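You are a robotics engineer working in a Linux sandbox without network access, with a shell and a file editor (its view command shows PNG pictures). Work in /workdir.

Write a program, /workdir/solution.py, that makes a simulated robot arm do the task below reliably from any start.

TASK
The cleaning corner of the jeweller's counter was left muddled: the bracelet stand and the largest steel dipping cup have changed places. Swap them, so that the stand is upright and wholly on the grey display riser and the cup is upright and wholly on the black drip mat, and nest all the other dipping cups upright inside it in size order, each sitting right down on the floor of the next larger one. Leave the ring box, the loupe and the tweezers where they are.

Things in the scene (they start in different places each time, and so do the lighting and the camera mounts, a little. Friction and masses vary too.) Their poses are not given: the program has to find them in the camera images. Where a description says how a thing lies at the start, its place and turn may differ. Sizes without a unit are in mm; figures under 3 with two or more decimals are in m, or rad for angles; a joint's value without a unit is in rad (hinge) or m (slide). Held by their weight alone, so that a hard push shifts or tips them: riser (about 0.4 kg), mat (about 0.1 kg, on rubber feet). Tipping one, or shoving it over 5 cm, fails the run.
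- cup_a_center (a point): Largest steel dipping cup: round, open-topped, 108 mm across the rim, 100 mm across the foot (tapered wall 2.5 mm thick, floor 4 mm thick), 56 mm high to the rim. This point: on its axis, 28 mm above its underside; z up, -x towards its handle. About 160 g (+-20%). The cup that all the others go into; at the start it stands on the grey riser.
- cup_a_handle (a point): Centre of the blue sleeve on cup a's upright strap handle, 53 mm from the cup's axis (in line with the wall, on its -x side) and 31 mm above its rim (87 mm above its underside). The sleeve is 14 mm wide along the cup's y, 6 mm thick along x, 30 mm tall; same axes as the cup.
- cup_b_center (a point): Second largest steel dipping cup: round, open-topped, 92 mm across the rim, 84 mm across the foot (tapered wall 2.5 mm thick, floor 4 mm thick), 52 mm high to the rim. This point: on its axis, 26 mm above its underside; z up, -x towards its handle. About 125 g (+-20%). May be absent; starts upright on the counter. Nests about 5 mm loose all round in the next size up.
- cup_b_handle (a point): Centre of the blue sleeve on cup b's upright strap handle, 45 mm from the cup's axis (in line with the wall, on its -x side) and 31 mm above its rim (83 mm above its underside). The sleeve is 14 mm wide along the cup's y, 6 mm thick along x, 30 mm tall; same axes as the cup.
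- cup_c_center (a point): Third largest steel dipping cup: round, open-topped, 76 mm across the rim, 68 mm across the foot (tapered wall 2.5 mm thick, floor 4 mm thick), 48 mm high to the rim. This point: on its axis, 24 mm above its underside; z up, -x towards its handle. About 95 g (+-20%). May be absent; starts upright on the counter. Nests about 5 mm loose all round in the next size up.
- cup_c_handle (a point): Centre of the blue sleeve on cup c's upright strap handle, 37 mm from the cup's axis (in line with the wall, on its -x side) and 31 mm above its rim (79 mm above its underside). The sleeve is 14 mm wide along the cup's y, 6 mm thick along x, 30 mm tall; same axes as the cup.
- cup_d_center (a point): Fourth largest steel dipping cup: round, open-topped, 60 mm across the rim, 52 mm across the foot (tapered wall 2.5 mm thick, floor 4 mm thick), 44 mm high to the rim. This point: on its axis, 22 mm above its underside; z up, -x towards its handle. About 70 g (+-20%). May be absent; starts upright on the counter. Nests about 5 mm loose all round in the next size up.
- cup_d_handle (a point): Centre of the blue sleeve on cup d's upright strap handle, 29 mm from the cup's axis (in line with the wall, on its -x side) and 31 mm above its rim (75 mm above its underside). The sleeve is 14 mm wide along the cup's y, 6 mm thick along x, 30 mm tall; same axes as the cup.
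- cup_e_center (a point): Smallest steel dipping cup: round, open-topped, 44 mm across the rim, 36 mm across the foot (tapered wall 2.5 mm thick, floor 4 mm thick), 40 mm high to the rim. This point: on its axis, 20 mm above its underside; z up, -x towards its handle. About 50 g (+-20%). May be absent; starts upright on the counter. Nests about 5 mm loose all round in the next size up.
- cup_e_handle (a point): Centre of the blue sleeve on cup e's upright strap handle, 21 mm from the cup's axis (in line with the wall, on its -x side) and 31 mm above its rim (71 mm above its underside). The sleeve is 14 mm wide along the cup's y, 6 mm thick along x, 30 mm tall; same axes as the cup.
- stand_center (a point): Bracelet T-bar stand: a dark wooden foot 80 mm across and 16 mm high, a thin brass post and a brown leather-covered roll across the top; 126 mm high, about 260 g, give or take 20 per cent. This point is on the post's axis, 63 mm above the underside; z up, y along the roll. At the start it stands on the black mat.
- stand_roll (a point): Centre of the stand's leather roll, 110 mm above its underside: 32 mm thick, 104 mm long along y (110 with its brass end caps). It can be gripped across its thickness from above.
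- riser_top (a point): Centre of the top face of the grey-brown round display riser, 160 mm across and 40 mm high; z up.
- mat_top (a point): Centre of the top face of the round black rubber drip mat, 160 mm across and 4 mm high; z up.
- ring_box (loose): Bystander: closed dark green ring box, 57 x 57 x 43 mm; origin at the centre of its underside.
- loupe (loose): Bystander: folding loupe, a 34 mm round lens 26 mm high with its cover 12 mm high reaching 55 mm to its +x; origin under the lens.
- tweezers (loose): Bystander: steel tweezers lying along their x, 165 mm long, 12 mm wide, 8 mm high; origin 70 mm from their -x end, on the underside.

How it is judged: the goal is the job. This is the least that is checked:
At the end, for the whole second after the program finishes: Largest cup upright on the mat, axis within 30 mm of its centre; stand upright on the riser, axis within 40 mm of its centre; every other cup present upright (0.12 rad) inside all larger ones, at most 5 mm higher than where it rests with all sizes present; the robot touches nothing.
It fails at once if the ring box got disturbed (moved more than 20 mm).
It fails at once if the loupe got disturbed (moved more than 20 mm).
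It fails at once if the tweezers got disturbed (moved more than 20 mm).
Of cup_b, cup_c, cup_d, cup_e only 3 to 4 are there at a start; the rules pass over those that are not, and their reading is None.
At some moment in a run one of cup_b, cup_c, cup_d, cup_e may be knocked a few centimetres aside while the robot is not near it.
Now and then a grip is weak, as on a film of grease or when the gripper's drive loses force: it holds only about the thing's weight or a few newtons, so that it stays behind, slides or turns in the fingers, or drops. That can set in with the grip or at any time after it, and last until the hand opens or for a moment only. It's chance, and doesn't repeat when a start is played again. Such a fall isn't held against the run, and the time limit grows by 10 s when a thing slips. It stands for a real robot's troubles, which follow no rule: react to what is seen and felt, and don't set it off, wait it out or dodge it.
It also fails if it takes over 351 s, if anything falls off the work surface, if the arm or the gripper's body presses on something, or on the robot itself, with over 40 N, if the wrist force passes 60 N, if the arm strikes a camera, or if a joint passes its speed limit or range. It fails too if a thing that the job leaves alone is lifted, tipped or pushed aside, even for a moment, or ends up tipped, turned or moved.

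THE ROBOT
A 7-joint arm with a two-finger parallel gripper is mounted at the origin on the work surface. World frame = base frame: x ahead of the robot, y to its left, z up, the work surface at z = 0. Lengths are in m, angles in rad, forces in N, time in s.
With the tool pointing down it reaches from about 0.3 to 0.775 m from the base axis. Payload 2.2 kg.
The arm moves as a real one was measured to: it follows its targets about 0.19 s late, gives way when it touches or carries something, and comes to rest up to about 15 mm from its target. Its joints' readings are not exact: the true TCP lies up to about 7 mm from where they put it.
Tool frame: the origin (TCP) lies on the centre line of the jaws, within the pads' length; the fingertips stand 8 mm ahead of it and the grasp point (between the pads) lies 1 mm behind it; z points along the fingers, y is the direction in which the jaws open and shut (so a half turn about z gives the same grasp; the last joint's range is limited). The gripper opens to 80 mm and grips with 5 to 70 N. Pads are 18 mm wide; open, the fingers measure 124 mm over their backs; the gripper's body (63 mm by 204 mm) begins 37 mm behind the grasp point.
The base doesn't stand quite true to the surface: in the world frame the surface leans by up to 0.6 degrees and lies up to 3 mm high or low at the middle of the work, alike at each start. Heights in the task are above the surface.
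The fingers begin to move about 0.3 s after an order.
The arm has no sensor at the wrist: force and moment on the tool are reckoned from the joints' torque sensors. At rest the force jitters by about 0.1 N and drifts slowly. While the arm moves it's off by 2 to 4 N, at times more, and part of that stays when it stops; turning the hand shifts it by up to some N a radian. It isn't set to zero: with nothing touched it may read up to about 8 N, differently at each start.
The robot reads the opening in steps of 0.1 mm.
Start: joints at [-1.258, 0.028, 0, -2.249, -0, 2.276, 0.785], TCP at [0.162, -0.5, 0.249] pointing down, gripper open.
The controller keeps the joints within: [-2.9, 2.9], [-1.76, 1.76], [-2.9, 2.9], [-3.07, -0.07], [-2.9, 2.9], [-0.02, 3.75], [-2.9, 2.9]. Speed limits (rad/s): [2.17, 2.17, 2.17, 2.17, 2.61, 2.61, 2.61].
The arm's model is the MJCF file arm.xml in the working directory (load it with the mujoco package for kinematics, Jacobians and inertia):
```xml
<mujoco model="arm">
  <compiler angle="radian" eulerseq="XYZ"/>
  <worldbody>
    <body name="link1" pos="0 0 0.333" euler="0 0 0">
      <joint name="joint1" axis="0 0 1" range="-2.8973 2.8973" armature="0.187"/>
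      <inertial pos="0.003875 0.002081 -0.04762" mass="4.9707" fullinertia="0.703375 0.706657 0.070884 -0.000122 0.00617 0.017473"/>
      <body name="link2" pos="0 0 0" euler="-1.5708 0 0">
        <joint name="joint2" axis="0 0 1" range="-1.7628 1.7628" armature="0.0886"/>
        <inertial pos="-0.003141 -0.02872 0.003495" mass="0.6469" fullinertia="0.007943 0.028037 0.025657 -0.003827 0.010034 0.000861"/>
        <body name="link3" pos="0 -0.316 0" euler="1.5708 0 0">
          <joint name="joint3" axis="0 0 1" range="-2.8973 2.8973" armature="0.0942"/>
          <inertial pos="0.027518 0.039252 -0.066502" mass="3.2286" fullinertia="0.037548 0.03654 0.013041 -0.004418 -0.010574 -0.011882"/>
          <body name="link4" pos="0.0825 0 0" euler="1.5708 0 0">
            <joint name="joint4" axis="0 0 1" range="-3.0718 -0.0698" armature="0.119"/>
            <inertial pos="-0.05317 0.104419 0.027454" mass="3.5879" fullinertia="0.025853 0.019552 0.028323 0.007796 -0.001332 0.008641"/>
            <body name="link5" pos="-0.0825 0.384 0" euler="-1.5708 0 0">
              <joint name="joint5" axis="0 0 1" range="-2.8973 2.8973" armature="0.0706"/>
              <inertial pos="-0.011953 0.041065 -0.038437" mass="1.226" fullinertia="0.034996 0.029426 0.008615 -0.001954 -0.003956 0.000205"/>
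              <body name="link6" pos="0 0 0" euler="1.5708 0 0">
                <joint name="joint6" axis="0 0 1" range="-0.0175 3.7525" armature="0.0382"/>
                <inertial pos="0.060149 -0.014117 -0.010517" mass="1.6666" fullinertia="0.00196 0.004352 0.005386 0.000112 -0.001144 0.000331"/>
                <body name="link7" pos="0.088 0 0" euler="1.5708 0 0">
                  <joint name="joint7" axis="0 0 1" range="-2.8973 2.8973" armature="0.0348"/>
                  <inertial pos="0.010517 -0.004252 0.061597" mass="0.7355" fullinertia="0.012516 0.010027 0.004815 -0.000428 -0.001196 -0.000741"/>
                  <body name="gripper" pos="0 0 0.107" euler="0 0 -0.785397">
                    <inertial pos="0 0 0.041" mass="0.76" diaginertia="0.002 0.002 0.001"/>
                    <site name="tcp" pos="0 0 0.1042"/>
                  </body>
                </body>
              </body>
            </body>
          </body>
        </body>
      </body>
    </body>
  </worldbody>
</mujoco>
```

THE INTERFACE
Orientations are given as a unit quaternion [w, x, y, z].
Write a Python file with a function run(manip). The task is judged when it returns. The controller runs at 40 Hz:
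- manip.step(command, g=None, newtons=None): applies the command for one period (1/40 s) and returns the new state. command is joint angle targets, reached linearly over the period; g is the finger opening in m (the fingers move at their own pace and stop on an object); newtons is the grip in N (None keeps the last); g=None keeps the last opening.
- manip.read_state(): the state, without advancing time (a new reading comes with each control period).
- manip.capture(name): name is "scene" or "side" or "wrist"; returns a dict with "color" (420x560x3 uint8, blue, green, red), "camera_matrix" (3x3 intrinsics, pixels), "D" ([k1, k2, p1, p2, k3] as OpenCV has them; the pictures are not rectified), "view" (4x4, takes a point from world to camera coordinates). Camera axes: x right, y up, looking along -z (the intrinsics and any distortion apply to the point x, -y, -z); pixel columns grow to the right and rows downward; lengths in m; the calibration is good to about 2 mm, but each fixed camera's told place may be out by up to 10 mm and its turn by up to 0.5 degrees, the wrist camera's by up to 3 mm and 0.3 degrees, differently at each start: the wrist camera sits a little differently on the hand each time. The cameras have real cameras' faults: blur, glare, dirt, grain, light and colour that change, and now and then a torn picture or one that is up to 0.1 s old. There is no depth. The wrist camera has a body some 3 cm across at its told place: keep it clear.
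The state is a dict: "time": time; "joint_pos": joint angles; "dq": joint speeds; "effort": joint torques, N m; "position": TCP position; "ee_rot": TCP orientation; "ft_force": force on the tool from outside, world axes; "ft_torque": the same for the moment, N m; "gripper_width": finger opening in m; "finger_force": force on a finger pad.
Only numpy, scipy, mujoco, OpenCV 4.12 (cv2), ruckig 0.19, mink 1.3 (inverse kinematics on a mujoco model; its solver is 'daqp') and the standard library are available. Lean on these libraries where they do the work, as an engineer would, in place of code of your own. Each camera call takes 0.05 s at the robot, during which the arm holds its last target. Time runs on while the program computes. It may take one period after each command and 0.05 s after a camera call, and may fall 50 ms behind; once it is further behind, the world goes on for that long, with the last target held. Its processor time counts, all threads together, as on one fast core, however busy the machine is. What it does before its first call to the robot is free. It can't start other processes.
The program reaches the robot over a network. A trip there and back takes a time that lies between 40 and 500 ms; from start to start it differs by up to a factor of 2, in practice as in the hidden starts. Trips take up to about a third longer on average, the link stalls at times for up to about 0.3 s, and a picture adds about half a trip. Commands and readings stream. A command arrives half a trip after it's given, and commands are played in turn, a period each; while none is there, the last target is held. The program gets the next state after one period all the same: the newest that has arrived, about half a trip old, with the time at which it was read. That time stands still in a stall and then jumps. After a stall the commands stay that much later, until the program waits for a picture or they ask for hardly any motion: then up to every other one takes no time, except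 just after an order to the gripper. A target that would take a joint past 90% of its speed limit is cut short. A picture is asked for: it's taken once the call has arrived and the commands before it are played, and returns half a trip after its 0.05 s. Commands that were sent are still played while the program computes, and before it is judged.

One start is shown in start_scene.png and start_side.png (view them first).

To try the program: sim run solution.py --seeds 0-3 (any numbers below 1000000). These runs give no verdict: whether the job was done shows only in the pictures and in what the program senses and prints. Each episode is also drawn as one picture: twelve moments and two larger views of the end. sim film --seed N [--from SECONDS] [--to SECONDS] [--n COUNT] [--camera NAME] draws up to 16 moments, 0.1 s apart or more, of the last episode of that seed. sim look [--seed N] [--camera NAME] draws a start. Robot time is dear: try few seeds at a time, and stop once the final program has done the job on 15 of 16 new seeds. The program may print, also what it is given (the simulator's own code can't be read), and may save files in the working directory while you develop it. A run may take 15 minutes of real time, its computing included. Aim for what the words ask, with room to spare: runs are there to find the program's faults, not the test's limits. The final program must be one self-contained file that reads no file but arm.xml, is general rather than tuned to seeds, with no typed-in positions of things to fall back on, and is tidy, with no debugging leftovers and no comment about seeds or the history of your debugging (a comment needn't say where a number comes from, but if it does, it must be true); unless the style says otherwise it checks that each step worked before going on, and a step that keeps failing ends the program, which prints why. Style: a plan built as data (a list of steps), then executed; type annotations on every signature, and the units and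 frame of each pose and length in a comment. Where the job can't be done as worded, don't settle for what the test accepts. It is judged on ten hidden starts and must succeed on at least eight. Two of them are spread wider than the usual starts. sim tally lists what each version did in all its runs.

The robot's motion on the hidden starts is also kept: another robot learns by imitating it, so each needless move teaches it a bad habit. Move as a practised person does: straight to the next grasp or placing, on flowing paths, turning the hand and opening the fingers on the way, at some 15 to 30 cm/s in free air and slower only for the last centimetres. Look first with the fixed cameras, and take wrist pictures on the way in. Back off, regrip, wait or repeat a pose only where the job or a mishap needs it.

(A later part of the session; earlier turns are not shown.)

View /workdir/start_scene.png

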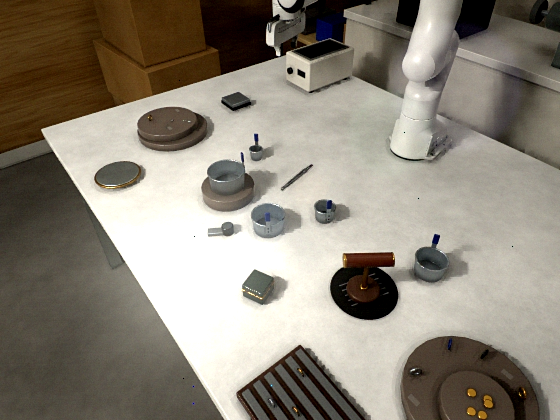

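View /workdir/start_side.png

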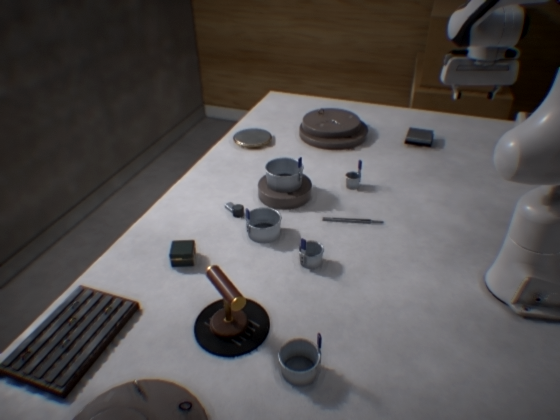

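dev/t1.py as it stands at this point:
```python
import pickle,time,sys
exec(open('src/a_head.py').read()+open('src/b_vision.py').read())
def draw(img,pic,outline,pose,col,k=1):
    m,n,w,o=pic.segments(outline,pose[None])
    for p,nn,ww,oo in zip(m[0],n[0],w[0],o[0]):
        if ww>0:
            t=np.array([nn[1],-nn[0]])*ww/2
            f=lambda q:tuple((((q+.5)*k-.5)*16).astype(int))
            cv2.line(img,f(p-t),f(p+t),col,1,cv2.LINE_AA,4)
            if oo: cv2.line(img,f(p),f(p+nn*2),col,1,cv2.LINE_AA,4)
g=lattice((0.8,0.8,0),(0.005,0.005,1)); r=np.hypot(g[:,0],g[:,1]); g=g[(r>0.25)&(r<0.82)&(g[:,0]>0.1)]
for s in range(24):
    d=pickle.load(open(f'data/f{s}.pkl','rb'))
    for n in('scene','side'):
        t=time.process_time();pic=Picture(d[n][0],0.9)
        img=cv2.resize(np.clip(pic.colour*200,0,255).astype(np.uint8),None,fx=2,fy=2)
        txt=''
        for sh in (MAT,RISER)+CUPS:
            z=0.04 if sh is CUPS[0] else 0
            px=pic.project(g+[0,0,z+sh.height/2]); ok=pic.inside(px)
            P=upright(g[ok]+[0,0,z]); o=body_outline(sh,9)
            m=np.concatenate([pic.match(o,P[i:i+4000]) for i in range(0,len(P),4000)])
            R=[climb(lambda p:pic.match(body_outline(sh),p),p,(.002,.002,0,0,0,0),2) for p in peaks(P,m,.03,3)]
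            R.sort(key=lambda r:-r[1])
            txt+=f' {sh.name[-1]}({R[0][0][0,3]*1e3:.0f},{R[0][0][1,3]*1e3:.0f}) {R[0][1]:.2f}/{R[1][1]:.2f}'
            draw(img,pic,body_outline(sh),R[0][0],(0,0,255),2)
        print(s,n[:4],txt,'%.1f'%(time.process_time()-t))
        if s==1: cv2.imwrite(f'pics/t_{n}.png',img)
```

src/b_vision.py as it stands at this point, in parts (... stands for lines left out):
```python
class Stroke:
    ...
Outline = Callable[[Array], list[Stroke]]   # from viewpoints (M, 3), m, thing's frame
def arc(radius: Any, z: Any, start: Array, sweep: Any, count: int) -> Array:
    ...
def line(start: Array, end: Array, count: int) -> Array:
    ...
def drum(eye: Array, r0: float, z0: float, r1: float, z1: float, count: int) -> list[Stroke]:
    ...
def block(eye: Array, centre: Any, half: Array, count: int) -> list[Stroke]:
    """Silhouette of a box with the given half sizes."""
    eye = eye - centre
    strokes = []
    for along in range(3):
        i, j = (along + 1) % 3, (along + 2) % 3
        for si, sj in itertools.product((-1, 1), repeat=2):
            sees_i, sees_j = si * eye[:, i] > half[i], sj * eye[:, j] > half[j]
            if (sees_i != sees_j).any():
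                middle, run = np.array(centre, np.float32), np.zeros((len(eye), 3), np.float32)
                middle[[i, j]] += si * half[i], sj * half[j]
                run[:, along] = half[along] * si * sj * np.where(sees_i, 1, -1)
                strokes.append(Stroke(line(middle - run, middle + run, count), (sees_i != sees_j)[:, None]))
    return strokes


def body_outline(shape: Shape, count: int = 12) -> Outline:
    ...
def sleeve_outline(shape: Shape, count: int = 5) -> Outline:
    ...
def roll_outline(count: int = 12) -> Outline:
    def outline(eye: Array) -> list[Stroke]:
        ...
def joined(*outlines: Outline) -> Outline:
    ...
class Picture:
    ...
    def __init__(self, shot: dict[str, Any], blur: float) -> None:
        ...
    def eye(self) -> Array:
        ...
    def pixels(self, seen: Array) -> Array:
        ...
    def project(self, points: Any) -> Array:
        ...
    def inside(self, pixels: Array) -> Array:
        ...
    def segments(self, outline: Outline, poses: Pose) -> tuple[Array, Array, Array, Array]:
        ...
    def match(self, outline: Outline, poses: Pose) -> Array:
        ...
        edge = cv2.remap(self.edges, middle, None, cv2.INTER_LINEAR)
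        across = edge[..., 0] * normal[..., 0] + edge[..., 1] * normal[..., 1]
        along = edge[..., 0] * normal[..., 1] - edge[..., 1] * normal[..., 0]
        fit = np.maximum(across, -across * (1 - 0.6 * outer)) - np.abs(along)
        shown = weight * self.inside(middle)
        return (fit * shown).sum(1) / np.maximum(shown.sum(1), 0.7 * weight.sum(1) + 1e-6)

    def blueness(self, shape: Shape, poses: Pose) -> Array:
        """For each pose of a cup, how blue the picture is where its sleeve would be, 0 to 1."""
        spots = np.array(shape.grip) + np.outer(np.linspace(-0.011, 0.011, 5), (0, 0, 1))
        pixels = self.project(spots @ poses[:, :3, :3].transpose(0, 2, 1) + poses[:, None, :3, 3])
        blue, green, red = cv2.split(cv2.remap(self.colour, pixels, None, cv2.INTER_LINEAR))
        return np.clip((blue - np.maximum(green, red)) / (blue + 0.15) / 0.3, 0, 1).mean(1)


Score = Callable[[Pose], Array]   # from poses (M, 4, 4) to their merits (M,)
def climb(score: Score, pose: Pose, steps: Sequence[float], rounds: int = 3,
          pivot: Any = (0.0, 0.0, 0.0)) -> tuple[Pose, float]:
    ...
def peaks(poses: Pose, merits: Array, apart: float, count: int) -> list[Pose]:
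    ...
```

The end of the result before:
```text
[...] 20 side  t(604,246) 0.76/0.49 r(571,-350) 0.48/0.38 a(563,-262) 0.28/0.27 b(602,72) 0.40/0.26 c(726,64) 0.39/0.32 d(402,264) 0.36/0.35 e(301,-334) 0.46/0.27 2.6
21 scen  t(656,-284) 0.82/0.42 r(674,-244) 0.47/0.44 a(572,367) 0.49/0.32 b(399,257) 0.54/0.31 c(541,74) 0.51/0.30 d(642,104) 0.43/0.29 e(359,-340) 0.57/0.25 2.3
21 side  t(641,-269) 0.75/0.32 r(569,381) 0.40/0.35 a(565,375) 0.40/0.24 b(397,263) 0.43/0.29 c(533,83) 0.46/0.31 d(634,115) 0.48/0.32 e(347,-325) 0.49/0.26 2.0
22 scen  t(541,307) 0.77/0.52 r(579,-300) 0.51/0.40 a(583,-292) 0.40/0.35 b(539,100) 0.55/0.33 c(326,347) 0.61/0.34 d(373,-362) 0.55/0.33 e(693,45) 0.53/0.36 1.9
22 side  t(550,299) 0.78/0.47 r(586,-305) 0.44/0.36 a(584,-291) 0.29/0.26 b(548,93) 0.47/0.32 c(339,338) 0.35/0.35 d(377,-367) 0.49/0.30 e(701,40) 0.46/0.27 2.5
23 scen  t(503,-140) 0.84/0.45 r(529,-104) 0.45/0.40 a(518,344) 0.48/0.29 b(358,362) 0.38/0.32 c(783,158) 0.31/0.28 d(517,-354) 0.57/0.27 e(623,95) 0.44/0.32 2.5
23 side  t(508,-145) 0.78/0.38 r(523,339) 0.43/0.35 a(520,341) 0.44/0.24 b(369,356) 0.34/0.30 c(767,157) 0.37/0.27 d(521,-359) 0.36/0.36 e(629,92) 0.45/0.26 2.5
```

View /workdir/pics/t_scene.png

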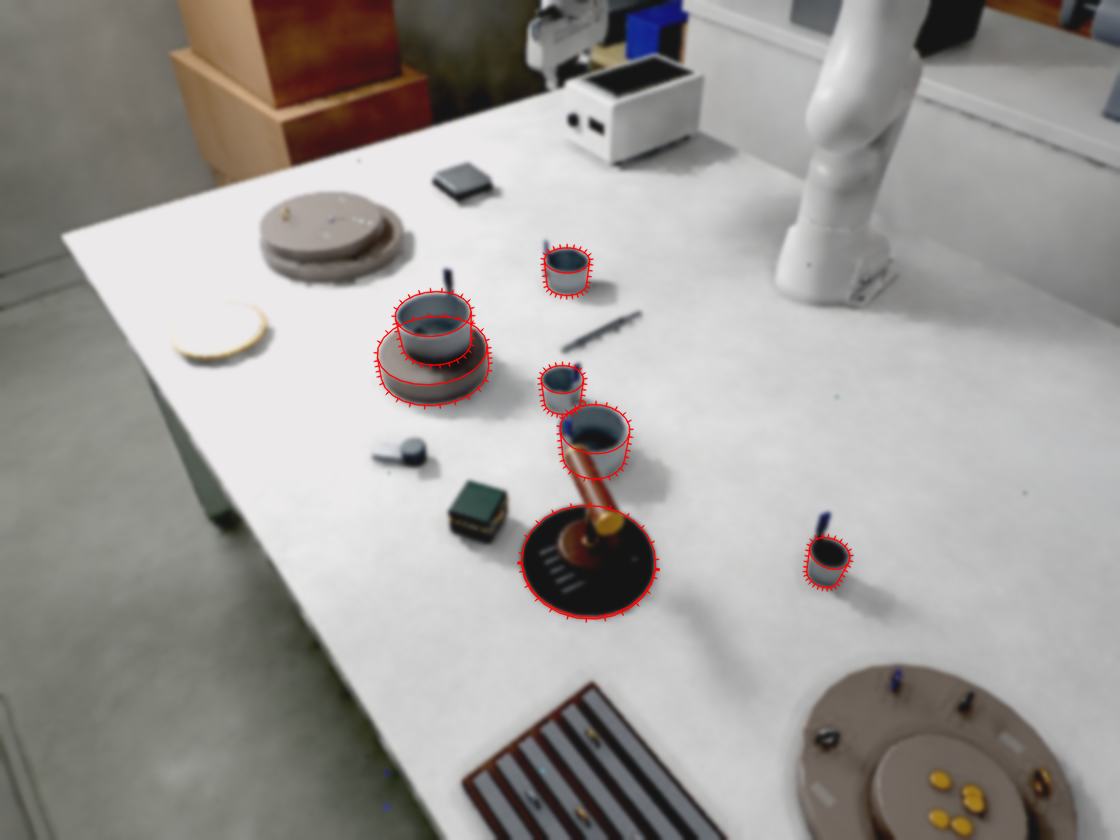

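```bash
cd /workdir; python3 - <<'E'
s=open('src/b_vision.py').read()
s=s.replace("(sees_i != sees_j)[:, None]))","(sees_i != sees_j)[:, None], 1.0))")
s=s.replace('''    def blueness(''','''    def clutter(self) -> Array:
        """Mask of the pixels that are not bare counter: darker than their surroundings, or on an edge."""
        small = cv2.resize(self.grey, None, fx=0.25, fy=0.25, interpolation=cv2.INTER_AREA)
        counter = cv2.morphologyEx(small, cv2.MORPH_CLOSE, np.ones((23, 23), np.uint8))
        counter = cv2.resize(cv2.blur(counter, (5, 5)), self.grey.shape[::-1])
        mask = (self.grey < 0.8 * counter) | (self.slope > 3 * self.noise + 0.012)
        mask = cv2.morphologyEx(mask.astype(np.uint8), cv2.MORPH_CLOSE, np.ones((5, 5), np.uint8))
        _, labels, stats, _ = cv2.connectedComponentsWithStats(mask)
        return mask * (stats[labels, cv2.CC_STAT_AREA] > 40)

    def blueness(''')
open('src/b_vision.py','w').write(s)
E
cat > src/c_survey.py <<'E'


# ---------------------------------------------------------------- the fixed cameras

FIXED_CAMERAS = ("scene", "side")
CELL = 0.005   # m, of the grid that is laid over the counter
CELLS = lattice((0.85, 0.85, 0), (CELL, CELL, 1))   # its nodes, m, world
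GRID = (round(len(CELLS) ** 0.5),) * 2
CELL_RADII = np.hypot(CELLS[:, 0], CELLS[:, 1])
WORK_AREA = (CELL_RADII > REACH[0] - 0.06) & (CELL_RADII < REACH[1] + 0.06) & (CELLS[:, 0] > 0.05)


@dataclass
class Sighting:
    """A thing as the fixed cameras see it."""
    shape: Shape
    views: list[Pose]      # its pose as each camera has it
    merits: list[float]    # of its body's outline in each camera
    yaw: float = 0.0
    handle: float = 0.0    # evidence for a handle

    @property
    def pose(self) -> Pose:
        weights = np.maximum(self.merits, 0.01) ** 3
        return upright(np.average([view[:3, 3] for view in self.views], 0, weights), self.yaw)

    @property
    def merit(self) -> float:
        return 0.6 * max(self.merits) + 0.4 * min(self.merits) + self.handle


class Survey:
    """Finds things in the fixed cameras' pictures and corrects those cameras' told poses."""

    def __init__(self) -> None:
        self.told: list[Pose] = []        # each camera's told view
        self.errors = np.zeros((2, 6))    # twist of each camera: m and rad, world axes
        self.landmarks: dict[str, tuple[list[Array], Array, list[float]]] = {}
        self.pictures: list[Picture] = []
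        self.masks: list[Array] = []

    def load(self, shots: Sequence[dict[str, Any]]) -> None:
        """Takes in a new picture from each fixed camera."""
        self.pictures = [Picture(shot, 0.8) for shot in shots]
        self.told = [picture.view for picture in self.pictures]
        self.masks = [picture.clutter() for picture in self.pictures]
        self.correct(self.errors)

    def correct(self, errors: Array) -> None:
        self.errors = errors
        for picture, told, error in zip(self.pictures, self.told, errors):
            picture.view = np.linalg.inv(nudged(np.linalg.inv(told), error[None])[0])

    def register(self, sighting: Sighting) -> None:
        """Makes the two cameras agree on this and all earlier landmarks, by the smallest corrections."""
        middle = (0.0, 0.0, sighting.shape.height / 2)
        pixels = [picture.project(apply(view, middle)) for picture, view in zip(self.pictures, sighting.views)]
        self.landmarks[sighting.shape.name] = pixels, apply(sighting.pose, middle), sighting.merits
        marks = list(self.landmarks.values())
        seen, start = np.array([m[0] for m in marks]), np.array([m[1] for m in marks])
        trust = np.clip(np.array([m[2] for m in marks]) / 0.5, 0, 1)[..., None] ** 2
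        spread = np.tile(np.repeat((0.005, 0.004), 3), 2)   # of the told poses: m, rad

        def misfit(x: Array) -> Array:
            self.correct((x[:12] * spread).reshape(2, 6))
            points = start + np.pad(x[12:].reshape(-1, 2) * 0.01, ((0, 0), (0, 1)))
            pixels = np.stack([picture.project(points) for picture in self.pictures], 1)
            return np.concatenate([x[:12], ((pixels - seen) * trust / 0.5).ravel()])

        x = np.zeros(12 + 2 * len(marks))
        for _ in range(2):
            now = misfit(x)
            slopes = np.stack([(misfit(x + 0.1 * unit) - now) / 0.1 for unit in np.eye(len(x))], 1)
            x -= np.linalg.lstsq(slopes, now, rcond=None)[0]
        misfit(x)

    def cluttered(self, cells: Array, z: float, grow: int) -> Array:
        """For each camera, whether the cells, raised to z, lie within `grow` pixels of clutter or out of sight."""
        answers = []
        for picture, mask in zip(self.pictures, self.masks):
            pixels = picture.project(CELLS[cells] + (0, 0, z))
            shown = picture.inside(pixels)
            u, v = (np.round(pixels) * shown[:, None]).astype(int).T
            answers.append((cv2.dilate(mask, np.ones((2 * grow + 1,) * 2, np.uint8))[v, u] > 0) | ~shown)
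        return np.array(answers)

    def search(self, shape: Shape, z: float, area: Array, slack: float, count: int) -> list[Sighting]:
        """The best places in the area (a mask over CELLS) for the upright body with its underside
        at z. The cameras may disagree by `slack`."""
        cells = np.flatnonzero(area)
        cells = cells[self.cluttered(cells, z + shape.height / 2, round(slack / 0.003) + 2).all(0)]
        if not len(cells):
            return []
        poses, reach = upright(CELLS[cells] + (0, 0, z)), 2 * round(slack / 2 / CELL) + 1
        maps, total = [], np.zeros(len(cells))
        for picture in self.pictures:
            maps.append(picture.match(body_outline(shape, 8), poses))
            grid = np.zeros(len(CELLS), np.float32)
            grid[cells] = maps[-1]
            total += cv2.dilate(grid.reshape(GRID), np.ones((reach, reach), np.uint8)).ravel()[cells]
        found = []
        for peak in peaks(poses, total + 0.1 * sum(maps), 0.035, count):
            near = np.abs(poses[:, :3, 3] - peak[:3, 3]).max(1) < slack / 2 + CELL / 2
            fits = [climb(lambda p, picture=picture: picture.match(body_outline(shape), p),
                          poses[near][merits[near].argmax()], (0.0015, 0.0015, 0, 0, 0, 0), 1)
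                    for picture, merits in zip(self.pictures, maps)]
            found.append(Sighting(shape, [fit[0] for fit in fits], [fit[1] for fit in fits]))
        return found

    def search_cups(self, shape: Shape, z: float, area: Array, slack: float, count: int) -> list[Sighting]:
        """As `search`, with each cup's handle looked for as well; best first."""
        yaws = np.linspace(-np.pi, np.pi, 72, endpoint=False)
        found = self.search(shape, z, area, slack, count)
        for sighting in found:
            evidence = np.zeros(len(yaws))
            for picture, view in zip(self.pictures, sighting.views):
                poses = upright(view[:3, 3], yaws)
                evidence += 0.25 * picture.match(sleeve_outline(shape), poses) + 0.2 * picture.blueness(shape, poses)
            sighting.yaw, sighting.handle = yaws[evidence.argmax()], evidence.max()
        return sorted(found, key=lambda sighting: -sighting.merit)

    def search_stand(self, z: float, area: Array) -> tuple[Pose, float]:
        """The upright stand's best pose in the area, and its merit."""
        def score(poses: Pose, count: int = 12) -> Array:
            foot = body_outline(STAND, count)
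            return sum(0.35 * picture.match(roll_outline(count), poses) + 0.15 * picture.match(foot, poses)
                       for picture in self.pictures)

        cells = np.flatnonzero(area)
        cells = cells[self.cluttered(cells, z + STAND.grip[2], 2).all(0)]
        if not len(cells):
            return np.eye(4), 0.0
        poses = upright(CELLS[cells, None] + (0, 0, z), np.arange(0, np.pi, np.pi / 15)).reshape(-1, 4, 4)
        fits = [climb(score, pose, (0.002, 0.002, 0, 0, 0, 0.05), 2) for pose in peaks(poses, score(poses, 6), 0.008, 3)]
        return max(fits, key=lambda fit: fit[1])

    def clearance(self) -> Array:
        """For each of CELLS, how far it is from anything that either camera does not show as bare counter, m."""
        free = np.zeros(len(CELLS), np.uint8)
        cells = np.flatnonzero(CELLS[:, 0] > 0)
        free[cells] = ~self.cluttered(cells, 0.0, 0).any(0)
        return cv2.distanceTransform(free.reshape(GRID), cv2.DIST_L2, 5).ravel() * CELL


def around(pose: Pose, radius: float) -> Array:
    """Mask of the CELLS within the radius of the pose."""
    return np.hypot(CELLS[:, 0] - pose[0, 3], CELLS[:, 1] - pose[1, 3]) < radius


def gap(one: Pose, other: Pose) -> float:
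    """Horizontal distance between two poses, m."""
    return float(np.linalg.norm(one[:2, 3] - other[:2, 3]))


def find_things(survey: Survey) -> dict[Shape, Pose]:
    """Poses of the mat, the riser, the stand and the cups at the start."""
    mats = survey.search(MAT, 0.0, WORK_AREA, 0.04, 2)
    mat = max(mats, key=lambda sighting: sighting.merit, default=None)
    if mat is None or mat.merit < 0.45:
        raise StepFailed("the mat is not to be seen")
    survey.register(mat)
    pairs = [(riser, cup) for riser in survey.search(RISER, 0.0, WORK_AREA & ~around(mat.pose, 0.15), 0.03, 3)
             for cup in survey.search_cups(CUPS[0], RISER.height, around(riser.pose, 0.05), 0.03, 1)]
    riser, largest = max(pairs, key=lambda pair: pair[0].merit + pair[1].merit, default=(None, None))
    if riser is None or riser.merit + largest.merit < 0.65:
        raise StepFailed("the riser with the largest cup is not to be seen")
    survey.register(riser)
    stand, merit = survey.search_stand(MAT.height, around(mat.pose, 0.05))
    if merit < 0.2:
        raise StepFailed("the stand is not to be seen on the mat")
    things = {MAT: mat.pose, RISER: riser.pose, STAND: stand, CUPS[0]: largest.pose}
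    DBG(mat,riser,largest,merit)

    area = WORK_AREA & ~around(mat.pose, 0.09) & ~around(riser.pose, 0.09)
    sightings = [sighting for shape in CUPS[1:] for sighting in survey.search_cups(shape, 0.0, area, 0.02, 5)]
    cups: list[Sighting] = []
    for sighting in sorted(sightings, key=lambda sighting: -sighting.merit):
        if all(sighting.shape is not cup.shape and gap(sighting.pose, cup.pose) > sighting.shape.foot + cup.shape.foot
               for cup in cups):
            cups.append(sighting)
    DBG2(cups,sightings)
    cups = [cup for cup in cups if cup.merit > CUP_MERIT]
    if len(cups) < 3:
        raise StepFailed("fewer than three of the smaller cups are to be seen")
    return things | {cup.shape: cup.pose for cup in cups}
CUP_MERIT=0.5
E
cat > dev/common.py <<'E'
import pickle,time,sys,glob
def draw(img,pic,outline,pose,col,k=1):
    m,n,w,o=pic.segments(outline,pose[None])
    for p,nn,ww,oo in zip(m[0],n[0],w[0],o[0]):
        if ww>0 and abs(p).max()<3000:
            t=np.array([nn[1],-nn[0]])*ww/2
            f=lambda q:tuple((((q+.5)*k-.5)*16).astype(int))
            cv2.line(img,f(p-t),f(p+t),col,1,cv2.LINE_AA,4)
def show(pic,k=1): return cv2.resize(np.clip(pic.colour*200,0,255).astype(np.uint8),None,fx=k,fy=k)
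def tile(ims,n):
    ims=list(ims)
    while len(ims)%n: ims.append(ims[0]*0)
    return np.vstack([np.hstack(ims[i:i+n]) for i in range(0,len(ims),n)])
def full(sh): return joined(body_outline(sh),sleeve_outline(sh)) if sh.is_cup else joined(body_outline(sh),roll_outline()) if sh is STAND else body_outline(sh)
E
cat > dev/t2.py <<'E'
exec(''.join(open(f).read() for f in('src/a_head.py','src/b_vision.py','src/c_survey.py','dev/common.py')))
def DBG(m,r,a,s): print(f'mat {m.merit:.2f} ris {r.merit:.2f} a {a.merit:.2f} st {s:.2f} |',end=' ')
def DBG2(c,al):
    for x in c:
        riv=max([y.merit for y in al if y is not x and gap(y.pose,x.pose)<.03]+[0])
        print(f'{x.shape.name[-1]} {x.merit:.2f}(h{x.handle:.2f} r{riv:.2f})',end=' ')
    print('junk %.2f'%max(y.merit for y in al if all(gap(y.pose,x.pose)>.05 for x in c if x.merit>.5)),end=' ')
ims=[];ms=[];A=[]
for s in range(24):
    d=pickle.load(open(f'data/f{s}.pkl','rb'));print(s,end=' ')
    t=time.process_time();sv=Survey();sv.load([d[n][int(sys.argv[1])] for n in FIXED_CAMERAS])
    try: th=find_things(sv)
    except StepFailed as e: print(e);continue
    print('%.2f'%(time.process_time()-t))
    img=show(sv.pictures[0],2)
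    for sh,p in th.items(): draw(img,sv.pictures[0],full(sh),p,(0,0,255),2);A.append(p[:2,3])
    ims.append(img[180:680,300:940]); ms.append(np.hstack(sv.masks)[::2,::2]*255)
cv2.imwrite('pics/t0.png',tile(ims[:12],3));cv2.imwrite('pics/t1.png',tile(ims[12:],3));cv2.imwrite('pics/t2.png',tile(ms,3))
A=np.array(A);print(A.min(0),A.max(0),np.hypot(*A.T).min(),np.hypot(*A.T).max())
E
export OMP_NUM_THREADS=1 OPENBLAS_NUM_THREADS=1; python3 dev/t2.py 0
```

View /workdir/pics/t0.png

View /workdir/pics/t2.png

```text
0 mat 0.77 ris 0.44 a 0.75 st 0.49 | b 0.86(h0.45 r0.34) d 0.85(h0.43 r0.50) c 0.72(h0.33 r0.52) e 0.19(h-0.01 r0.00) junk 0.46 4.04
1 mat 0.77 ris 0.49 a 0.78 st 0.36 | e 0.93(h0.43 r0.47) d 0.88(h0.49 r0.44) c 0.82(h0.34 r0.54) b 0.78(h0.36 r0.45) junk 0.40 3.30
2 mat 0.79 ris 0.44 a 0.72 st 0.47 | e 0.95(h0.51 r0.35) b 0.89(h0.37 r0.55) d 0.89(h0.40 r0.34) c 0.35(h0.04 r0.32) junk 0.35 3.86
3 mat 0.70 ris 0.49 a 0.88 st 0.41 | b 0.99(h0.51 r0.43) e 0.95(h0.44 r0.00) c 0.91(h0.41 r0.59) d 0.85(h0.37 r0.28) junk 0.36 4.06
4 mat 0.80 ris 0.41 a 0.71 st 0.49 | c 0.97(h0.47 r0.61) e 0.88(h0.37 r0.34) d 0.87(h0.33 r0.48) b 0.29(h0.06 r0.26) junk 0.35 3.84
5 mat 0.74 ris 0.43 a 0.57 st 0.34 | d 0.93(h0.48 r0.39) b 0.91(h0.39 r0.57) c 0.87(h0.49 r0.38) e 0.30(h0.07 r0.00) junk 0.35 3.70
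6 mat 0.79 ris 0.51 a 0.79 st 0.50 | c 0.97(h0.39 r0.62) d 0.89(h0.48 r0.47) b 0.88(h0.41 r0.38) e 0.71(h0.39 r0.41) junk 0.36 3.61
7 mat 0.76 ris 0.47 a 0.79 st 0.38 | b 0.93(h0.35 r0.63) c 0.91(h0.38 r0.56) e 0.86(h0.37 r0.00) d 0.26(h0.03 r0.30) junk 0.30 3.88
8 mat 0.82 ris 0.46 a 0.82 st 0.45 | d 0.94(h0.53 r0.50) b 0.81(h0.37 r0.45) c 0.69(h0.36 r0.49) e 0.23(h0.01 r0.38) junk 0.38 3.53
9 mat 0.77 ris 0.42 a 0.70 st 0.44 | e 0.86(h0.46 r0.44) c 0.81(h0.49 r0.68) d 0.62(h0.28 r0.54) b 0.28(h0.06 r0.00) junk 0.29 3.73
10 mat 0.79 ris 0.41 a 0.85 st 0.44 | d 0.97(h0.44 r0.53) b 0.75(h0.25 r0.43) e 0.72(h0.37 r0.00) c 0.34(h0.02 r0.28) junk 0.34 3.55
11 mat 0.78 ris 0.42 a 0.79 st 0.40 | d 0.86(h0.39 r0.44) c 0.81(h0.43 r0.44) b 0.77(h0.36 r0.26) e 0.73(h0.32 r0.00) junk 0.36 4.12
12 mat 0.72 ris 0.45 a 0.85 st 0.34 | c 0.97(h0.57 r0.57) d 0.92(h0.55 r0.49) b 0.78(h0.37 r0.49) e 0.55(h0.30 r0.00) junk 0.46 3.90
13 mat 0.71 ris 0.47 a 0.77 st 0.36 | b 0.92(h0.49 r0.69) c 0.81(h0.38 r0.33) d 0.73(h0.35 r0.31) e 0.36(h0.17 r0.00) junk 0.42 3.63
14 mat 0.72 ris 0.38 a 0.78 st 0.38 | b 0.90(h0.45 r0.50) e 0.90(h0.44 r0.00) c 0.84(h0.41 r0.40) d 0.68(h0.33 r0.35) junk 0.38 3.70
15 mat 0.68 ris 0.40 a 0.91 st 0.32 | d 0.79(h0.47 r0.33) b 0.78(h0.32 r0.51) c 0.75(h0.32 r0.54) e 0.22(h-0.01 r0.00) junk 0.39 3.36
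16 mat 0.71 ris 0.42 a 0.54 st 0.35 | d 0.89(h0.47 r0.48) b 0.79(h0.36 r0.30) c 0.73(h0.37 r0.51) e 0.69(h0.37 r0.38) junk 0.31 3.63
17 mat 0.80 ris 0.50 a 0.72 st 0.45 | e 1.04(h0.48 r0.45) d 0.90(h0.40 r0.53) b 0.88(h0.40 r0.33) c 0.31(h0.06 r0.37) junk 0.37 4.19
18 mat 0.71 ris 0.36 a 0.69 st 0.33 | b 0.86(h0.38 r0.43) e 0.84(h0.44 r0.64) c 0.84(h0.43 r0.49) d 0.83(h0.43 r0.53) junk 0.29 4.03
19 mat 0.72 ris 0.44 a 0.83 st 0.45 | e 0.90(h0.44 r0.00) d 0.88(h0.43 r0.55) b 0.83(h0.37 r0.53) c 0.78(h0.36 r0.49) junk 0.39 4.00
20 mat 0.74 ris 0.48 a 0.71 st 0.36 | e 0.92(h0.48 r0.00) d 0.91(h0.50 r0.64) c 0.91(h0.49 r0.36) b 0.73(h0.35 r0.34) junk 0.42 4.04
21 mat 0.78 ris 0.42 a 0.75 st 0.51 | c 0.92(h0.44 r0.43) e 0.92(h0.39 r0.47) d 0.90(h0.45 r0.45) b 0.79(h0.30 r0.58) junk 0.35 4.04
22 mat 0.76 ris 0.47 a 0.76 st 0.42 | c 1.08(h0.58 r0.72) e 0.95(h0.46 r0.38) d 0.94(h0.43 r0.55) b 0.93(h0.42 r0.44) junk 0.37 3.92
23 mat 0.81 ris 0.41 a 0.85 st 0.40 | e 0.88(h0.45 r0.51) d 0.86(h0.38 r0.57) b 0.63(h0.27 r0.45) c 0.33(h0.01 r0.33) junk 0.33 3.68
[ 0.29727881 -0.40053927] [0.71778986 0.44039153] 0.43289958463866646 0.7242538586953441
```

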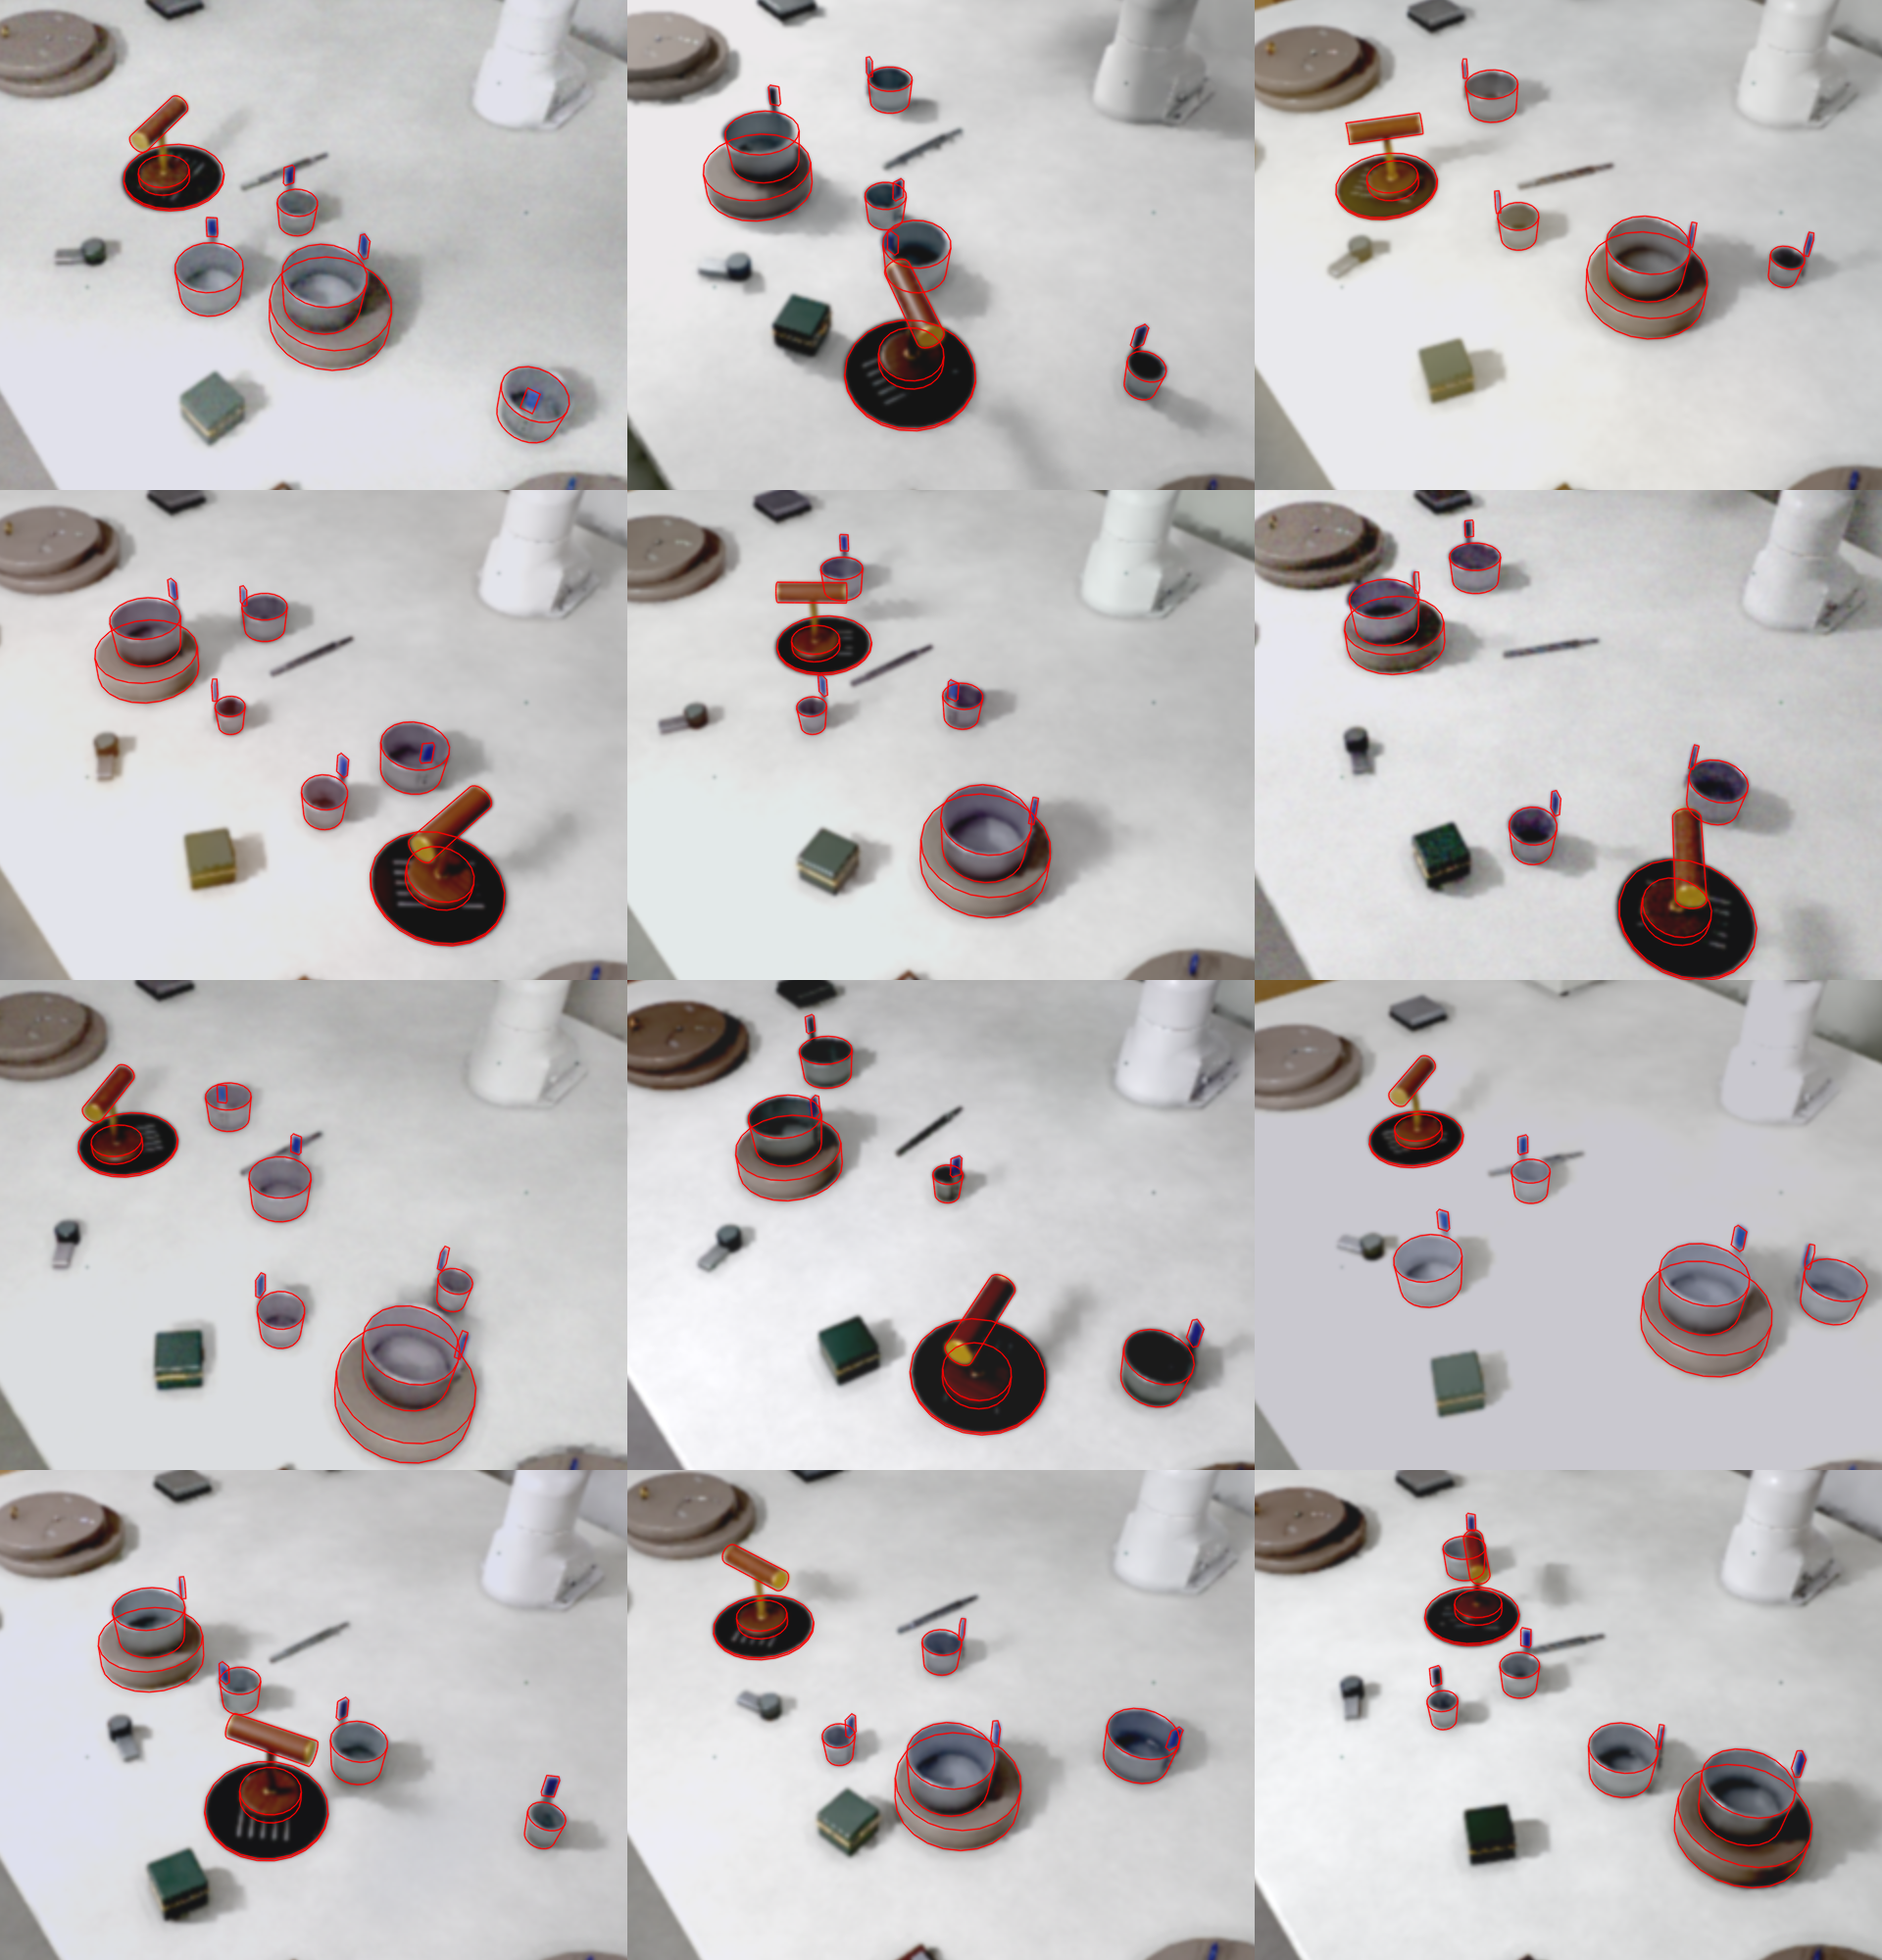

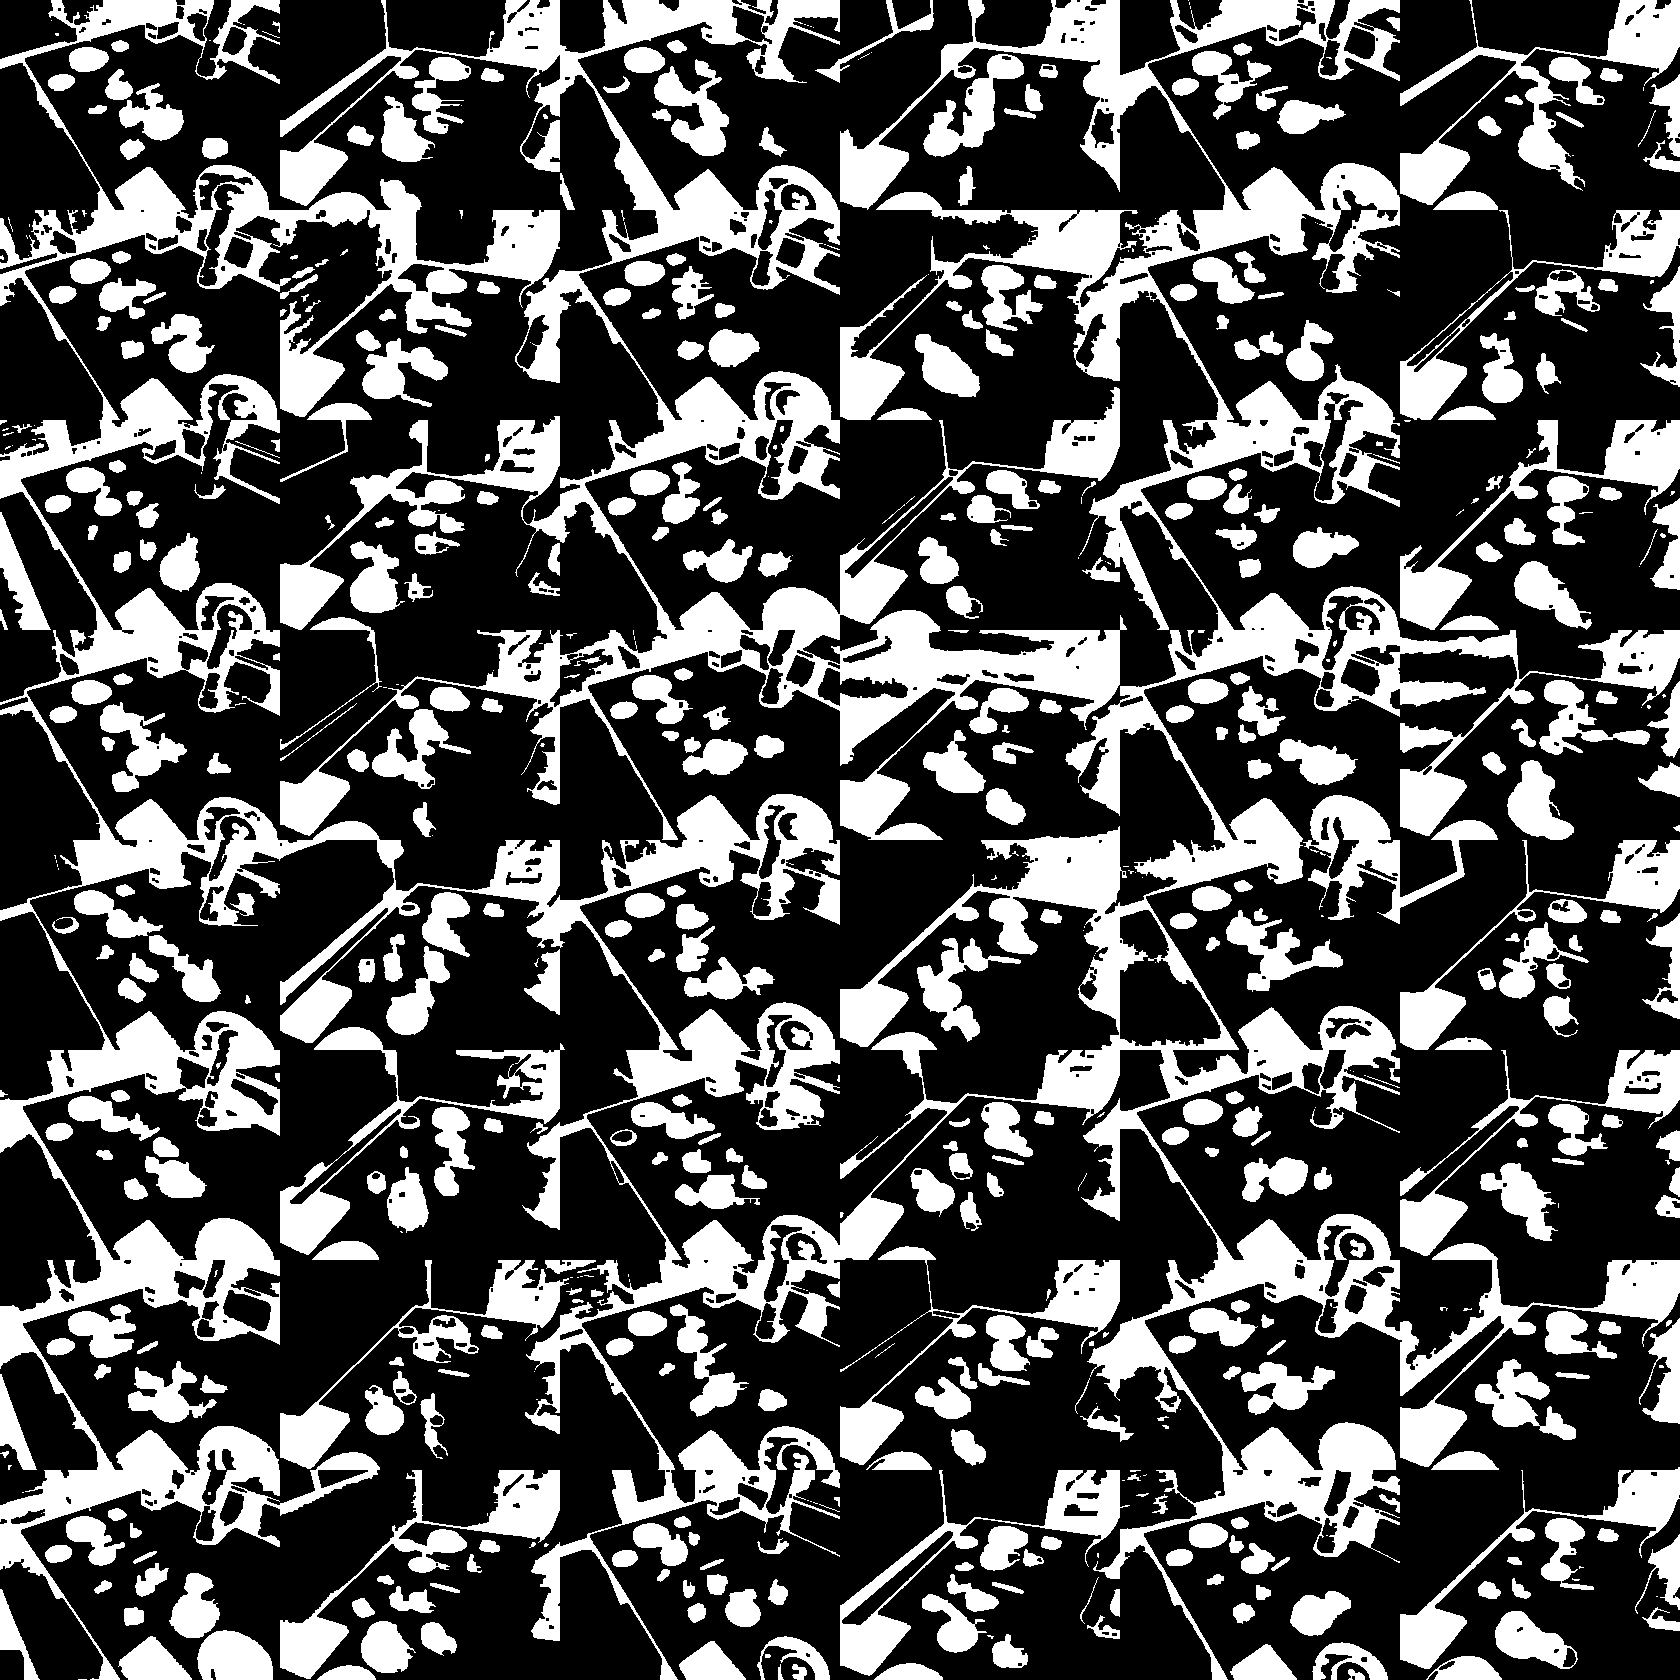

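```bash
cd /workdir; cat > dev/id_body.py <<'E'
def DBG(*a):pass
def DBG2(*a):pass
def tool(p):
    return upright(p[:3],p[3])@np.diag([1,-1,-1,1.])
def run(m):
    model=mujoco.MjModel.from_xml_path('arm.xml'); cfg=mink.Configuration(model)
    ft=mink.FrameTask('tcp','site',1.,1.); pt=mink.PostureTask(model,cost=[0,0,.05,0,0,0,0])
    s=m.read_state(); q=s['joint_pos'].copy(); cfg.update(q); pt.set_target(q*0)
    def ik(p):
        ft.set_target(mink.SE3.from_matrix(tool(p)))
        for _ in range(2): cfg.integrate_inplace(mink.solve_ik(cfg,[ft,pt],1.,'daqp',1e-6),1.)
        return cfg.q.copy()
    log=[];shots=[]
    fx=[m.capture(n) for n in FIXED_CAMERAS]
    t=time.process_time();sv=Survey();sv.load(fx);th=find_things(sv);print('cpu',time.process_time()-t,m.read_state()['time'])
    cur=np.r_[s['position'],-1.258]
    def step(p,g=None):
        q=ik(p);s=m.step(q,g);log.append((p.copy(),q,s))
    def move(p,T,hold):
        nonlocal cur
        n=int(T*40)
        for i in range(1,n+1):
            u=i/n;step(cur+(p-cur)*(10*u**3-15*u**4+6*u**5),0.04)
        cur=p
        for i in range(hold): step(p)
    for sh in [STAND]+[c for c in CUPS if c in th]:
        P=th[sh];g=apply(P,sh.grip);b=np.arctan2(g[1],g[0])
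        ys=[b+0.785+wrap(yaw_of(P)+k*np.pi/2-b-0.785) for k in(1,-1)]
        y=min([y for y in ys if abs(y-b-.785)<2.7],key=lambda y:abs(y-cur[3]))
        p=np.r_[g[:2],max(g[2]+.08,.19),y]
        move(np.r_[p[:2],.23,y],max(1.2,np.linalg.norm(p[:2]-cur[:2])/.17,abs(y-cur[3])/1.),0)
        move(p,.7,40)
        shots.append((sh.name,m.capture('wrist'),m.read_state()))
    for d in ([.003,0,0,0],[0,.003,0,0],[-.01,0,0,0],[0,-.01,0,0],[0,0,.01,0],[0,0,-.03,0],[0,0,0,.1]):
        move(cur+d,.4,30)
    pickle.dump(dict(log=log,shots=shots,th={k.name:v for k,v in th.items()},fx=fx),open(f'data/id_{int(abs(fx[0]["view"][0,3])*1e7)}.pkl','wb'))
E
cat src/a_head.py src/b_vision.py src/c_survey.py dev/common.py dev/id_body.py > dev/id.py; time sim run dev/id.py --seeds 0-1,7; ls data/id*
```

```text
seed 0: ran (33.74 s, 0.93 s of it while the program computed)
  peaks (forces smoothed over 0.04 s; joint_speed as a share of its limit): {'wrist_N': 1.43, 'joint_speed': 0.82}
  printed:
    cpu 4.913196266 1.5917
seed 1: ran (40.0 s, 0.96 s of it while the program computed)
  peaks (forces smoothed over 0.04 s; joint_speed as a share of its limit): {'wrist_N': 1.21, 'joint_speed': 0.71}
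  printed:
    cpu 5.012605985 1.6
seed 7: ran (38.38 s, 0.97 s of it while the program computed)
  peaks (forces smoothed over 0.04 s; joint_speed as a share of its limit): {'wrist_N': 0.99, 'joint_speed': 0.35}
  printed:
    cpu 4.976069443 1.5583
seed 0 drawn, picture: /workdir/pics/film_28_0.png
seed 1 drawn, picture: /workdir/pics/film_28_1.png
seed 7 drawn, picture: /workdir/pics/film_28_7.png
3 run
data/id_4271093.pkl
data/id_4297777.pkl
data/id_4406720.pkl

real	1m55.016s
user	0m0.093s
sys	0m0.035s
```

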